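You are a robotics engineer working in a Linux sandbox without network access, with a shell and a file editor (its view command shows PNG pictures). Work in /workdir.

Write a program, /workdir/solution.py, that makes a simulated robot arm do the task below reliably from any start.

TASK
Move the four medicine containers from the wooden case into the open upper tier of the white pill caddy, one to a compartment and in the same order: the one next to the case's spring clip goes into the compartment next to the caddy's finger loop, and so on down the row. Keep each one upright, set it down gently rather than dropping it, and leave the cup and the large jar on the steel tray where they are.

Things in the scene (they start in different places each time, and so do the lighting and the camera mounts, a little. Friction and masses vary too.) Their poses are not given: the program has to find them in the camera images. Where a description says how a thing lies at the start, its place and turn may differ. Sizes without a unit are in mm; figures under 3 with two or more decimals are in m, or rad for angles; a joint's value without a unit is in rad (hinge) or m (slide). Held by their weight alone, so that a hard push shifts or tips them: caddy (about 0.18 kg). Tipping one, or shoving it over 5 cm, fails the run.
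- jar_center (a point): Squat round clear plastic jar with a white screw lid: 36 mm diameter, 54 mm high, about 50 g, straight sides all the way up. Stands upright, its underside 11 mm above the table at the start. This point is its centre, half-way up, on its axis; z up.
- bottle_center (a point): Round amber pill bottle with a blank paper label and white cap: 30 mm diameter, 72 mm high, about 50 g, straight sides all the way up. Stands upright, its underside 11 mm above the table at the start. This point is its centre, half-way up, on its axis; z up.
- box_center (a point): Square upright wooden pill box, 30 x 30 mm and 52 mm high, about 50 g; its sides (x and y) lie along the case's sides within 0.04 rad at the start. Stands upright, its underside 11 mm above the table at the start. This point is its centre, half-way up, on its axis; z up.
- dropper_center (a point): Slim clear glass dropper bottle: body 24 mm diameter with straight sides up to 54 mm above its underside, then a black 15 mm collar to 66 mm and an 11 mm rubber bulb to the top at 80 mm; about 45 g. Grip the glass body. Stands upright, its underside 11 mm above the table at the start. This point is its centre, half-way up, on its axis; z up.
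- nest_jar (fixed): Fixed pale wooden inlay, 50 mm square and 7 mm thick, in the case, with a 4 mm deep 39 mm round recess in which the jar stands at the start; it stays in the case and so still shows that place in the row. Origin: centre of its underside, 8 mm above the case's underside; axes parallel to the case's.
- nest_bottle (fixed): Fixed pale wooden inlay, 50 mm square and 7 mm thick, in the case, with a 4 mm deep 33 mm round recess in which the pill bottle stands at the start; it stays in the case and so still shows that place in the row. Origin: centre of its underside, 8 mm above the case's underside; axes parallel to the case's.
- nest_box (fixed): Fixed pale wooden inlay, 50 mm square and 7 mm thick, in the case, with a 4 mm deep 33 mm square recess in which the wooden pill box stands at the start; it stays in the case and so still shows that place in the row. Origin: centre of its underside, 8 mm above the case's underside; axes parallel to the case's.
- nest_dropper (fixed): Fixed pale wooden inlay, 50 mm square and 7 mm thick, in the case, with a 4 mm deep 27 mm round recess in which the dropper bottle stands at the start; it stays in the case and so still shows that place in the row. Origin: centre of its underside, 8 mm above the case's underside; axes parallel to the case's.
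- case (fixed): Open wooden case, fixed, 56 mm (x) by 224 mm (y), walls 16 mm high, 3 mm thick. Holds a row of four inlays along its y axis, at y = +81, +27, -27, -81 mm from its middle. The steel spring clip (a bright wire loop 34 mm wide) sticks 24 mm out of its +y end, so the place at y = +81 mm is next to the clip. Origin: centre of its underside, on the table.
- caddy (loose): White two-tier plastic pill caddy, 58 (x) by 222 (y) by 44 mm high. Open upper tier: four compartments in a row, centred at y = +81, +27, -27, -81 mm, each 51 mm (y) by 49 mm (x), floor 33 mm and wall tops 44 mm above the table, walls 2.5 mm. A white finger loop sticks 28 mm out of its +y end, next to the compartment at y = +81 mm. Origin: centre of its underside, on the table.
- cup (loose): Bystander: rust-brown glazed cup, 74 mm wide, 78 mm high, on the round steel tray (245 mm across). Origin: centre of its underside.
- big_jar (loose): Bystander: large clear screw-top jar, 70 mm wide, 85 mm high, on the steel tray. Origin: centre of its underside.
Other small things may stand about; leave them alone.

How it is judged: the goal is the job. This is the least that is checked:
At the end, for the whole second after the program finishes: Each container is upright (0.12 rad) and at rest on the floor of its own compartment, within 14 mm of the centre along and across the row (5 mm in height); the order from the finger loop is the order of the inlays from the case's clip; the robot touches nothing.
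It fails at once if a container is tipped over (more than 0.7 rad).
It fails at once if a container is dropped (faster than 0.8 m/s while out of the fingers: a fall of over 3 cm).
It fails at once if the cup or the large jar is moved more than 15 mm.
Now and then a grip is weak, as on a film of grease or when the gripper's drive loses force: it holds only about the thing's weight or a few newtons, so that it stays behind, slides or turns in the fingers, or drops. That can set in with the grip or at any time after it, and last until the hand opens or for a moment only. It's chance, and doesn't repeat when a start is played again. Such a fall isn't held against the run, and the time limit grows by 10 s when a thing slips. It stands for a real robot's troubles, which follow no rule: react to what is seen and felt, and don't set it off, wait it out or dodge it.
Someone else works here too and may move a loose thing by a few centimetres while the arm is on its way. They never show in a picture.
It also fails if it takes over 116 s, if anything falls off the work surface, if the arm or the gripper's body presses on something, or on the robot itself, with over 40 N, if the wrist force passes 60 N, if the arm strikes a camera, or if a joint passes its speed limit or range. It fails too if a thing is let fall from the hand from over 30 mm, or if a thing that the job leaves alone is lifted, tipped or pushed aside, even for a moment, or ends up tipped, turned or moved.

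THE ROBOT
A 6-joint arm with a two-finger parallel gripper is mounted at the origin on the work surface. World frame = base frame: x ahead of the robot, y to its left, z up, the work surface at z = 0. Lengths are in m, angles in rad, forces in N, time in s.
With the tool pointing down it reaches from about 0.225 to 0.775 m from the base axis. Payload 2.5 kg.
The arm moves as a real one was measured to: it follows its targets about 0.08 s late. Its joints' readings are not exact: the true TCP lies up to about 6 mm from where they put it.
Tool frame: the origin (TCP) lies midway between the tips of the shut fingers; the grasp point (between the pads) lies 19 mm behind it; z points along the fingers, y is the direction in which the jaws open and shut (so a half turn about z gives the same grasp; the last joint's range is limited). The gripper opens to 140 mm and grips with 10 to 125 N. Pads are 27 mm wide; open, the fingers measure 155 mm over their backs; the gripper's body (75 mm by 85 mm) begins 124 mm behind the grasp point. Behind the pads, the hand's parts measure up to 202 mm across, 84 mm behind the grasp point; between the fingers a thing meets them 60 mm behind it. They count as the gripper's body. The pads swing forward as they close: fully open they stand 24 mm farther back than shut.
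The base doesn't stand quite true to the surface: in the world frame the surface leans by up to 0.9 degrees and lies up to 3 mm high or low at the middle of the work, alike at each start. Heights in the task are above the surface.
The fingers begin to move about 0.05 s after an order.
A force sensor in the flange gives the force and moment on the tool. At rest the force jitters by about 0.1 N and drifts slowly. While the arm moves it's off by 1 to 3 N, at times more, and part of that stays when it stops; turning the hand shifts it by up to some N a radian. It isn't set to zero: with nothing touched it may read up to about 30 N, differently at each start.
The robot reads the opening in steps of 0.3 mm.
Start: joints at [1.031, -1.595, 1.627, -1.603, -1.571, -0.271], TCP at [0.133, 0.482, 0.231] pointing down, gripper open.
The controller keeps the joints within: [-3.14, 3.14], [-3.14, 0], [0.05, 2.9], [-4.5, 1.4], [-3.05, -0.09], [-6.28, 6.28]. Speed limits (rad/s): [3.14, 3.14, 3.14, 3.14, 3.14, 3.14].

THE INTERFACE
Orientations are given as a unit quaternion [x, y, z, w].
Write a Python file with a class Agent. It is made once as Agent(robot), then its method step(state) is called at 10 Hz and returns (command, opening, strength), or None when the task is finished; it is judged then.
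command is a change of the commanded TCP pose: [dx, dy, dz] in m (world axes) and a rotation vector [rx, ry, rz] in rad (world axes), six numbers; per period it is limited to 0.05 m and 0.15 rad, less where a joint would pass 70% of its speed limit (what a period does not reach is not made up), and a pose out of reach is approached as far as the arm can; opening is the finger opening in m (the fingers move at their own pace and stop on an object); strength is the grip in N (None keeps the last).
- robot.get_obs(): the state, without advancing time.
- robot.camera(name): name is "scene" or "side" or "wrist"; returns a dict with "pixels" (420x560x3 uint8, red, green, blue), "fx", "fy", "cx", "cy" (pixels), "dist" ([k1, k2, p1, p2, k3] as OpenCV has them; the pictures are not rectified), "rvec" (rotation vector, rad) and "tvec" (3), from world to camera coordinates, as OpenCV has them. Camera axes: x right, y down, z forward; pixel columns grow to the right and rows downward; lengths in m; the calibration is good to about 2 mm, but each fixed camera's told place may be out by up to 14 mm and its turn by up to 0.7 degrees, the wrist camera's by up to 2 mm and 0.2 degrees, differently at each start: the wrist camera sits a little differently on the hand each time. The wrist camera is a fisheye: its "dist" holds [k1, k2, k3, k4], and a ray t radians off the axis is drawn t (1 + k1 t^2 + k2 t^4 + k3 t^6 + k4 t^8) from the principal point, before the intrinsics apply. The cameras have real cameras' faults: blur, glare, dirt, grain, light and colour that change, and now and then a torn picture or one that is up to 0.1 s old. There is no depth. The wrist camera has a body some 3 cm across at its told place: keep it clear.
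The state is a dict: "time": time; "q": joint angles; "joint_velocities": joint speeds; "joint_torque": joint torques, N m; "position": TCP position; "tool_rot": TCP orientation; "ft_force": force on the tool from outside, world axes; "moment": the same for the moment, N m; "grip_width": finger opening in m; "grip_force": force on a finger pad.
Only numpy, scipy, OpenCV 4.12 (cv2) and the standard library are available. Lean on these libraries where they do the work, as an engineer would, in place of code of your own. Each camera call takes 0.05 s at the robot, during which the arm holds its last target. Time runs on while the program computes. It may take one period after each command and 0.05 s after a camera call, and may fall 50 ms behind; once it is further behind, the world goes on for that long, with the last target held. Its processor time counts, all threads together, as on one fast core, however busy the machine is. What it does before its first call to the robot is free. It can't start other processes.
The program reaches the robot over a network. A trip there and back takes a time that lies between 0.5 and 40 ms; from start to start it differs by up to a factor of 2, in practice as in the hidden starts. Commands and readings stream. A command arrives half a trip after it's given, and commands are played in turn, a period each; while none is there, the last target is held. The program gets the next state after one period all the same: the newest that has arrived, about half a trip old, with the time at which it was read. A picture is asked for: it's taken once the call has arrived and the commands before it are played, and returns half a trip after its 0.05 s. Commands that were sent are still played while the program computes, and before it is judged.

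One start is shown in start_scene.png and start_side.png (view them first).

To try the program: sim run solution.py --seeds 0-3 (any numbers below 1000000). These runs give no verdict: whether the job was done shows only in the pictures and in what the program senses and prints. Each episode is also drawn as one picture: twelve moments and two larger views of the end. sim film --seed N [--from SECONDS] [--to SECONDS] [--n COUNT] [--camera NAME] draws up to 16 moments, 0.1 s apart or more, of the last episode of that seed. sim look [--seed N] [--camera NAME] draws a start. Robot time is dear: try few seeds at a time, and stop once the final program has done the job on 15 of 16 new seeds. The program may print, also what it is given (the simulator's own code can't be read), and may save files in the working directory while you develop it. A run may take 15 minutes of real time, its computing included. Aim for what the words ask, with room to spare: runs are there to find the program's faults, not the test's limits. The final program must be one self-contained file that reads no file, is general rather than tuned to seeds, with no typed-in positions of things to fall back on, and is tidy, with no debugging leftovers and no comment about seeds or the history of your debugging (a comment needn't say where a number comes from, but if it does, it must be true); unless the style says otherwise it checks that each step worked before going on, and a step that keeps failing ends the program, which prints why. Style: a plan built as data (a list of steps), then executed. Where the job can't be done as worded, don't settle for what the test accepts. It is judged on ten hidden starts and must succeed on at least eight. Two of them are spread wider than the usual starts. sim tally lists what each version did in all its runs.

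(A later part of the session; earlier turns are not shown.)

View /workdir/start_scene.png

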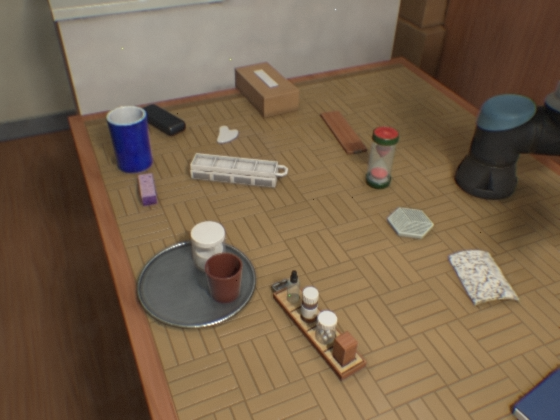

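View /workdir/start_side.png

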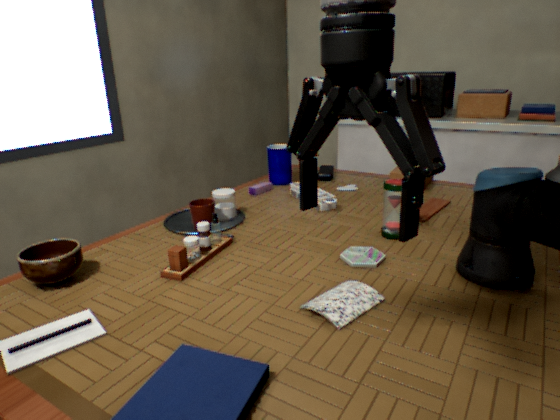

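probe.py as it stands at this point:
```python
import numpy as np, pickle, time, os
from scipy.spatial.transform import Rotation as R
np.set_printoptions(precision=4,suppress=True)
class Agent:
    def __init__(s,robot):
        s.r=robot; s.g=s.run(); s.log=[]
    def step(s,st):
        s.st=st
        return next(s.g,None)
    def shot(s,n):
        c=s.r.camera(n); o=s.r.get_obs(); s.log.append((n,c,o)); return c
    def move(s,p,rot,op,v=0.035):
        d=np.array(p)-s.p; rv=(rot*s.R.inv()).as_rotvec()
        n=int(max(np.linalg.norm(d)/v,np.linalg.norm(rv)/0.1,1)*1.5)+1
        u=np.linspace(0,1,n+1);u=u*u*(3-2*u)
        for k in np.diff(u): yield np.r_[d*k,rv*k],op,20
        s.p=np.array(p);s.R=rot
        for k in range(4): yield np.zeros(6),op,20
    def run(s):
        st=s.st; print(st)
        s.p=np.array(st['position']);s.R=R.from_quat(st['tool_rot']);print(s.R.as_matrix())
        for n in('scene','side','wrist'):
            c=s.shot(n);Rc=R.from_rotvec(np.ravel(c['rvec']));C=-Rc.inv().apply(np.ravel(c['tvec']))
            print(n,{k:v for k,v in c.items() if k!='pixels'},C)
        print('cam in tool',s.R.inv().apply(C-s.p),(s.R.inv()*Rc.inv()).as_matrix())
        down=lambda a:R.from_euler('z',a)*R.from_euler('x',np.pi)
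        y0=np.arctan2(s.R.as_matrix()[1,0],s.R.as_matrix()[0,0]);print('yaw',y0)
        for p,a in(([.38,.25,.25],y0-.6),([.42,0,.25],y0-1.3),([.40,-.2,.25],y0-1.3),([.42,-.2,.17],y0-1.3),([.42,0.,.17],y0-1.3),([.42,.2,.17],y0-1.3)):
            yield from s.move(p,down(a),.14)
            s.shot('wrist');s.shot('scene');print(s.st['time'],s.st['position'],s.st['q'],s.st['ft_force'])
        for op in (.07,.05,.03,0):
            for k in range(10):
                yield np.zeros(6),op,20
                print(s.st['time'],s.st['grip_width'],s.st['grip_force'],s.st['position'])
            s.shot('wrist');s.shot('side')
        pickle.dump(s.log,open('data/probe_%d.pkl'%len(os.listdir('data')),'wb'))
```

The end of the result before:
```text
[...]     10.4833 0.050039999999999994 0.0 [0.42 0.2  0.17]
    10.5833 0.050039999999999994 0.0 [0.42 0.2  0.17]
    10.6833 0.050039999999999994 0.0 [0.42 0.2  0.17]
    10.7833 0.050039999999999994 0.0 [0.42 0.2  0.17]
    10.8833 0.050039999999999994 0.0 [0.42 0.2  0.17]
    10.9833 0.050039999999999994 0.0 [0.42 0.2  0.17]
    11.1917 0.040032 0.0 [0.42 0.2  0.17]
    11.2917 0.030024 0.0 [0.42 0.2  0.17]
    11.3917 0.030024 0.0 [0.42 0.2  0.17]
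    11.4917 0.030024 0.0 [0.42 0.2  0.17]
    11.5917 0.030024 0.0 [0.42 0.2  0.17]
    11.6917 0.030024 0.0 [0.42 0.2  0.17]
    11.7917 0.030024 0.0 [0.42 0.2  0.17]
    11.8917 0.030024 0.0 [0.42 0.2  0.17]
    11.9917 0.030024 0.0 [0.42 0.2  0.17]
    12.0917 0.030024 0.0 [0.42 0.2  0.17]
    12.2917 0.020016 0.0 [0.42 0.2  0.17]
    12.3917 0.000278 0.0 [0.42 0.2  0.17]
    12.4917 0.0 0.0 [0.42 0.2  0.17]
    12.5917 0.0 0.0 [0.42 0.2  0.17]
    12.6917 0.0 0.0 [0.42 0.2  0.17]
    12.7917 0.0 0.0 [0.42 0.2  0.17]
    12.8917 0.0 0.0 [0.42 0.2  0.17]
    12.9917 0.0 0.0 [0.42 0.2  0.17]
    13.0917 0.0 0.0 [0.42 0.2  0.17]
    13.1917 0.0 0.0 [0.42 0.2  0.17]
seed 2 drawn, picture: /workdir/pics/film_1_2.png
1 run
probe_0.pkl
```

```bash
cd /workdir; python3 -c "
import cv2,numpy as np,pickle
L=pickle.load(open('data/probe_0.pkl','rb'))
im=[c['pixels'][:,:,::-1] for n,c,o in L if n=='wrist'][1:]+[c['pixels'][:,:,::-1] for n,c,o in L if n=='side'][1::3]
cv2.imwrite('m.png',np.vstack([np.hstack(im[i*3:i*3+3]) for i in range(4)]))"
```

View /workdir/m.png

View /workdir/pics/film_1_2.png

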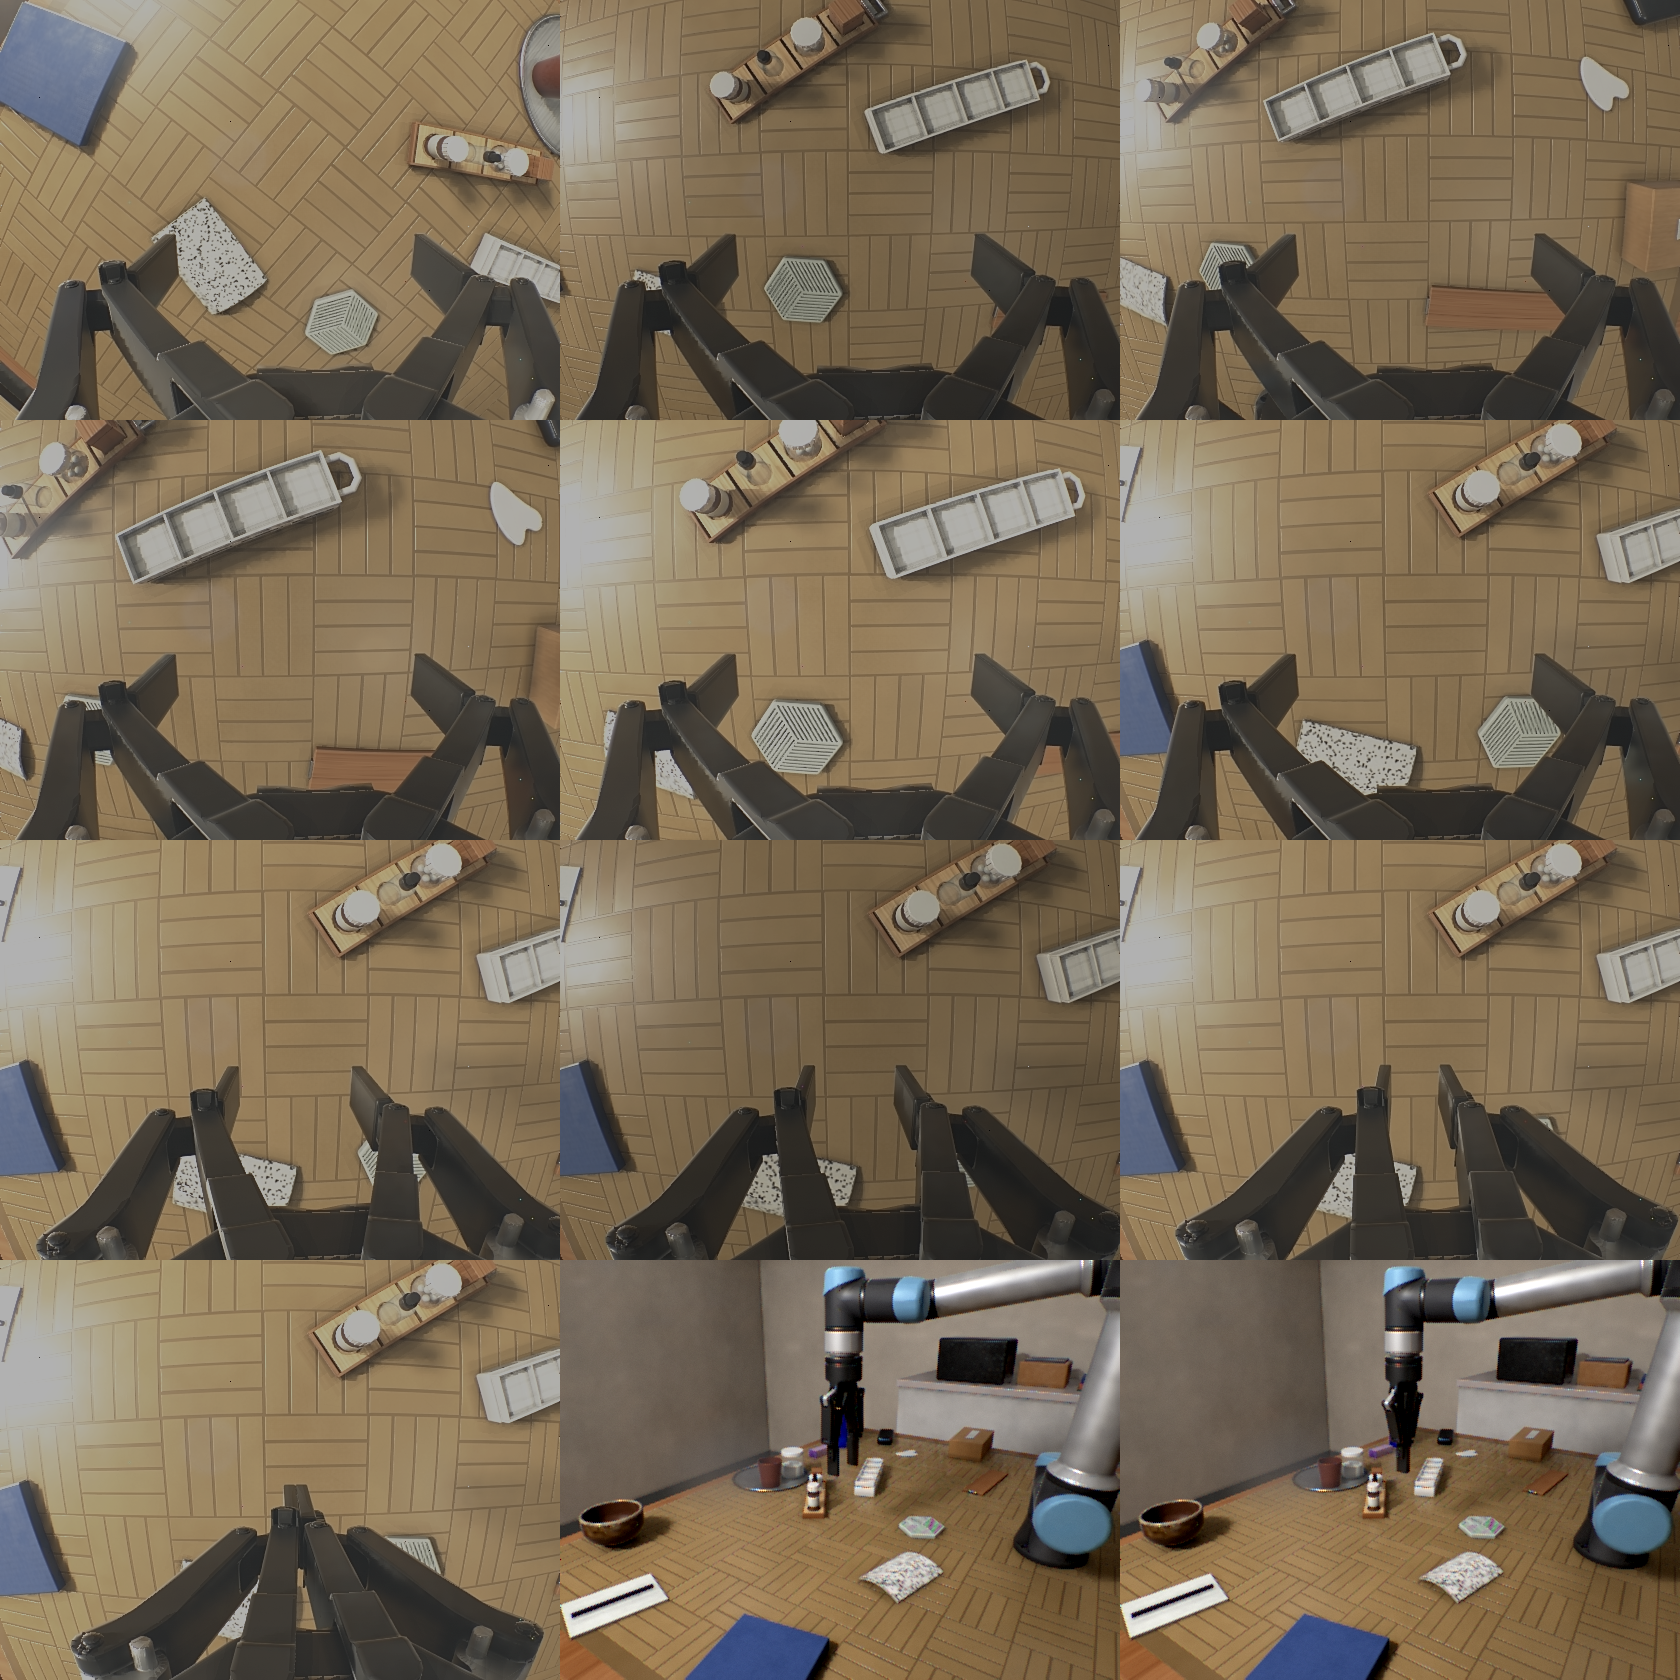

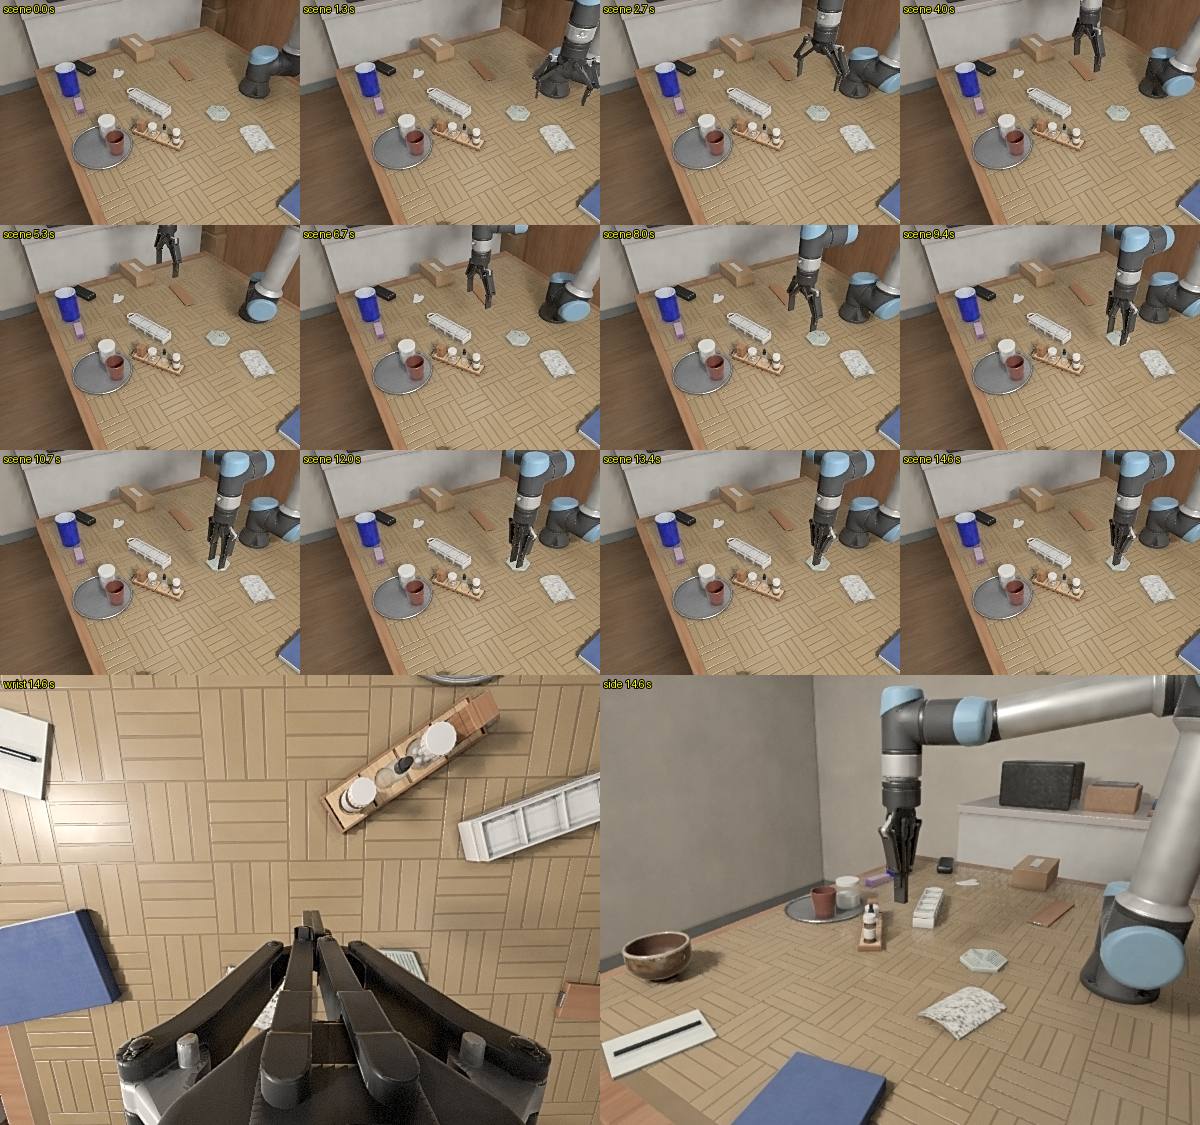

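```bash
cd /workdir; python3 - <<'E'
s=open('probe.py').read()
i=s.index("        st=s.st; print(st)")
s=s[:i]+'''        st=s.st
        s.p=np.array(st['position']);s.R=R.from_quat(st['tool_rot'])
        s.shot('scene');s.shot('side')
        down=lambda a:R.from_euler('z',a)*R.from_euler('x',np.pi)
        for p in([.50,.2,.30],[.50,0,.30],[.50,-.2,.30]):
            yield from s.move(p,down(0),.14,.045)
            s.shot('wrist')
        pickle.dump(s.log,open('data/survey_%d.pkl'%int(time.time()*1000%1e8),'wb'))
'''
open('probe2.py','w').write(s)
E
sim run probe2.py --seeds 3-8; ls data;  python3 -c "
import cv2,numpy as np,pickle,glob
im=[]
for f in sorted(glob.glob('data/survey*')):
  im.append(np.hstack([c['pixels'][:,:,::-1] for n,c,o in pickle.load(open(f,'rb')) if n=='wrist']))
cv2.imwrite('m.png',np.vstack(im[:3]));cv2.imwrite('m2.png',np.vstack(im[3:]))"
```

View /workdir/m.png

View /workdir/m2.png

```text
seed 3: ran (6.16 s)
  peaks (forces smoothed over 0.04 s; joint_speed as a share of its limit): {'wrist_N': 2.55, 'joint_speed': 0.27}
seed 4: ran (6.16 s)
  peaks (forces smoothed over 0.04 s; joint_speed as a share of its limit): {'wrist_N': 2.55, 'joint_speed': 0.27}
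seed 5: ran (6.16 s)
  peaks (forces smoothed over 0.04 s; joint_speed as a share of its limit): {'wrist_N': 2.55, 'joint_speed': 0.27}
seed 6: ran (6.16 s)
  peaks (forces smoothed over 0.04 s; joint_speed as a share of its limit): {'wrist_N': 2.55, 'joint_speed': 0.27}
seed 7: ran (6.16 s)
  peaks (forces smoothed over 0.04 s; joint_speed as a share of its limit): {'wrist_N': 2.56, 'joint_speed': 0.27}
seed 8: ran (6.16 s)
  peaks (forces smoothed over 0.04 s; joint_speed as a share of its limit): {'wrist_N': 2.55, 'joint_speed': 0.27}
seed 3 drawn, picture: /workdir/pics/film_7_3.png
seed 4 drawn, picture: /workdir/pics/film_7_4.png
seed 5 drawn, picture: /workdir/pics/film_7_5.png
seed 6 drawn, picture: /workdir/pics/film_7_6.png
seed 7 drawn, picture: /workdir/pics/film_7_7.png
seed 8 drawn, picture: /workdir/pics/film_7_8.png
6 run
probe_0.pkl
survey_15040739.pkl
survey_15040749.pkl
survey_15040836.pkl
survey_15041187.pkl
survey_15050862.pkl
survey_15050887.pkl
```

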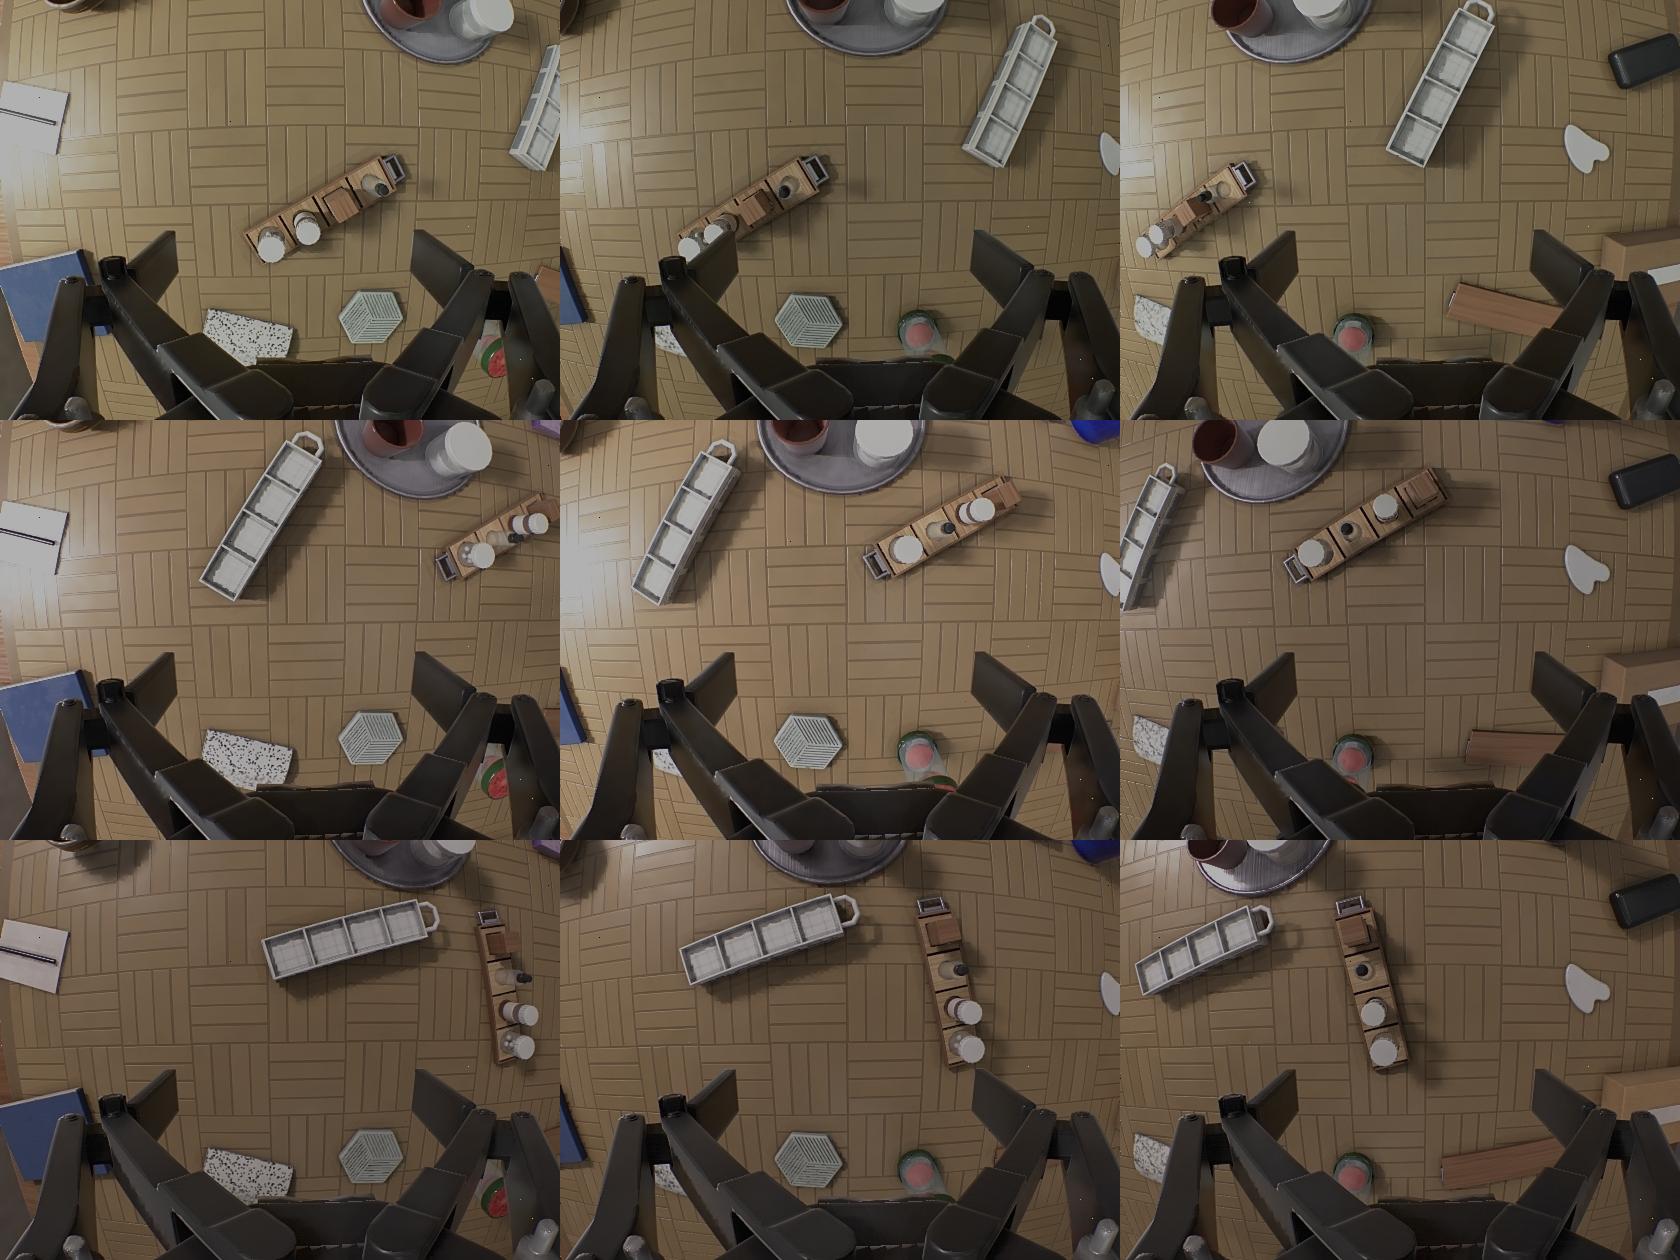

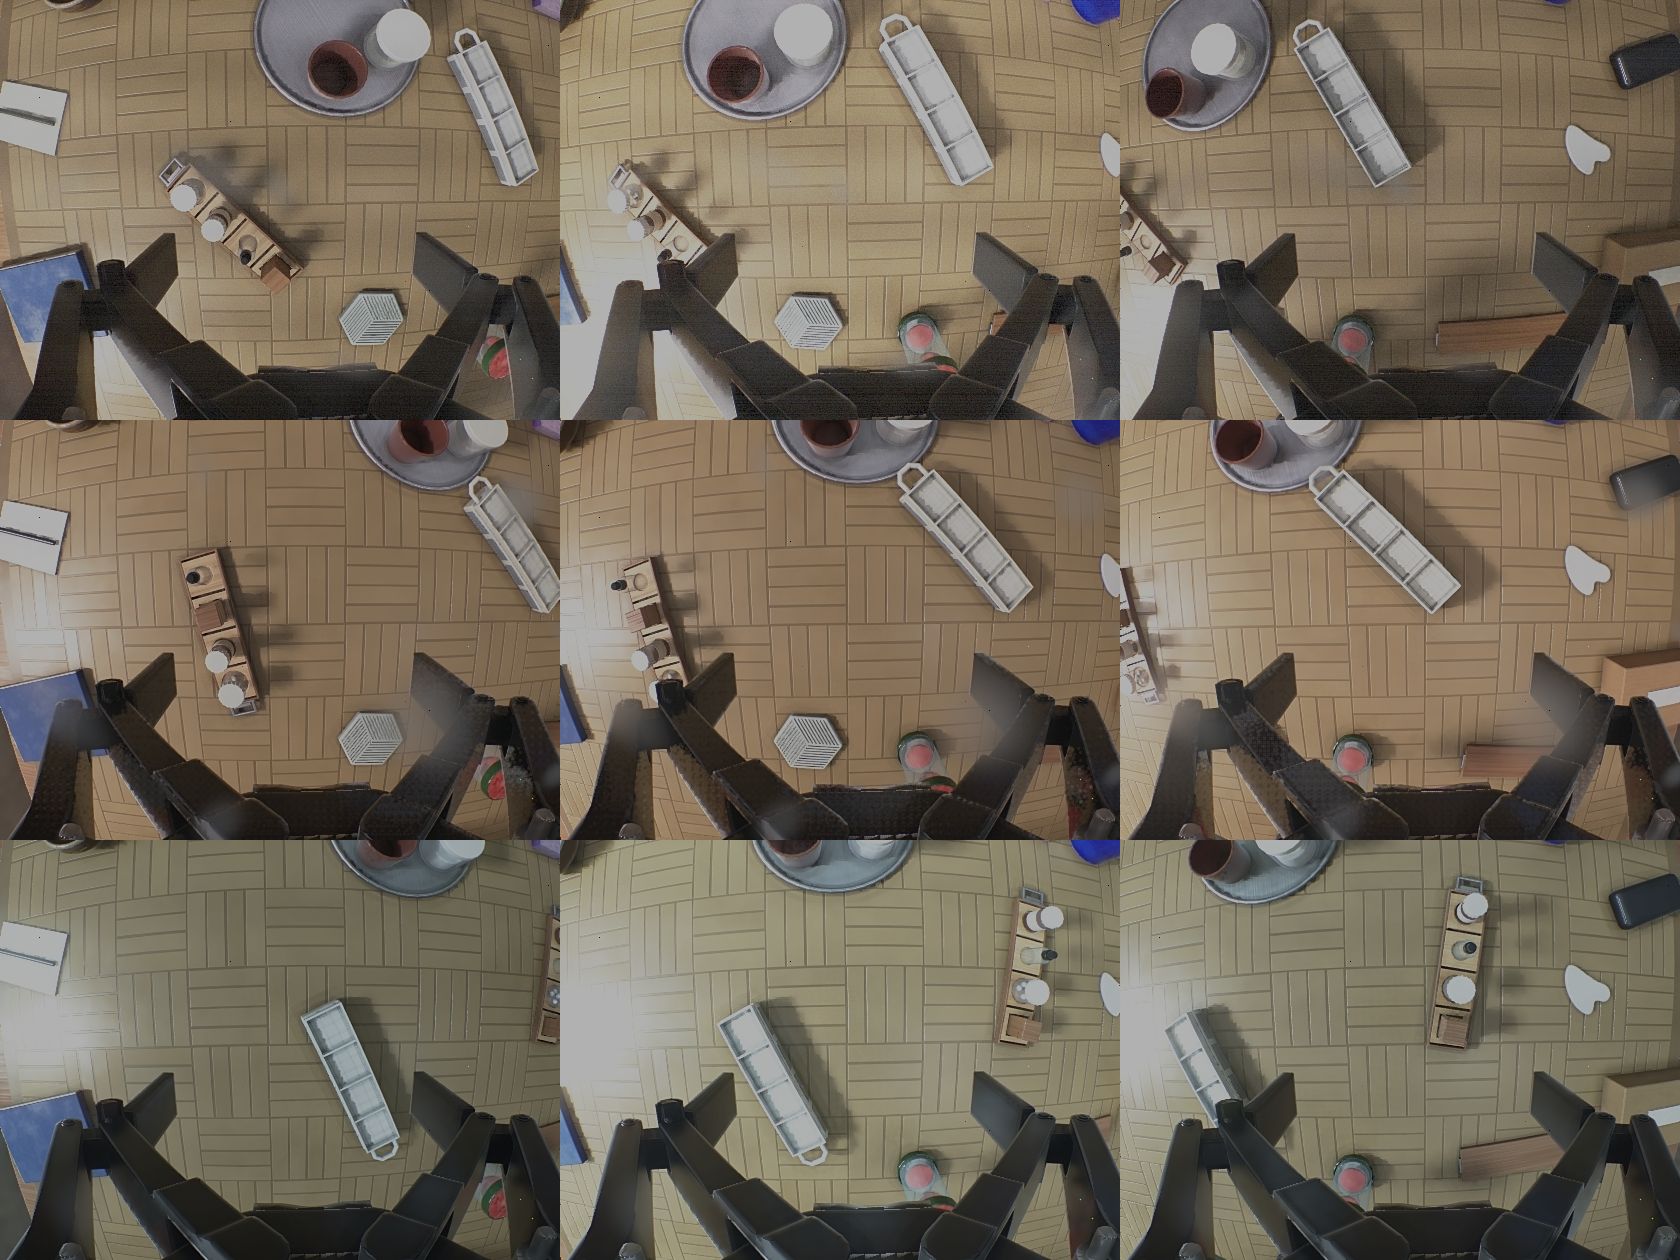

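```bash
cd /workdir; cat > vis.py <<'E'
import numpy as np, cv2, pickle, glob
from scipy.spatial.transform import Rotation
def proj(c,P):
    q=Rotation.from_rotvec(np.ravel(c['rvec'])).apply(P.reshape(-1,3))+np.ravel(c['tvec'])
    r=np.hypot(q[:,0],q[:,1])+1e-12;t=np.arctan2(r,q[:,2]);k=t*(1+c['dist'][0]*t*t)/r
    return np.stack([c['fx']*q[:,0]*k+c['cx'],c['fy']*q[:,1]*k+c['cy']],-1).reshape(P.shape[:-1]+(2,)).astype('f4')
def rect(c,img,z,x0=.25,x1=.85,y0=-.45,y1=.45,s=.002):
    X,Y=np.meshgrid(np.arange(x1,x0,-s),np.arange(y1,y0,-s),indexing='ij')
    return cv2.remap(img,proj(c,np.stack([X,Y,X*0+z],-1)),None,cv2.INTER_CUBIC)
E
python3 -c "
from vis import *
im=[]
for f,k,(u,v) in zip(sorted(glob.glob('data/survey*')),(0,2,2,0,0,2),((325,205),(245,105),(245,140),(230,225),(220,210),(340,125))):
  c=[c for n,c,o in pickle.load(open(f,'rb')) if n=='wrist'][k]
  a=c['pixels'][v-100:v+100,u-100:u+100,::-1]
  im.append(cv2.resize(a,None,fx=3,fy=3,interpolation=cv2.INTER_CUBIC))
cv2.imwrite('m.png',np.vstack([np.hstack(im[:3]),np.hstack(im[3:])]))
im=[]
for f in sorted(glob.glob('data/survey*')):
  row=[]
  for c in [c for n,c,o in pickle.load(open(f,'rb')) if n=='wrist'][::2]:
    L=np.log(cv2.GaussianBlur(c['pixels'].astype('f4'),(0,0),1)+8)
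    b=L[...,2]-L[...,0]; r=L[...,0]-L[...,1]
    b-=np.median(b[:230]); r-=np.median(r[:230])
    row+=[rect(c,np.clip(60+b*400,0,255).astype('u1'),.03),rect(c,np.clip(100+r*600,0,255).astype('u1'),.03)]
  im.append(np.hstack(row))
cv2.imwrite('m2.png',np.vstack(im))
"
```

View /workdir/m.png

View /workdir/m2.png

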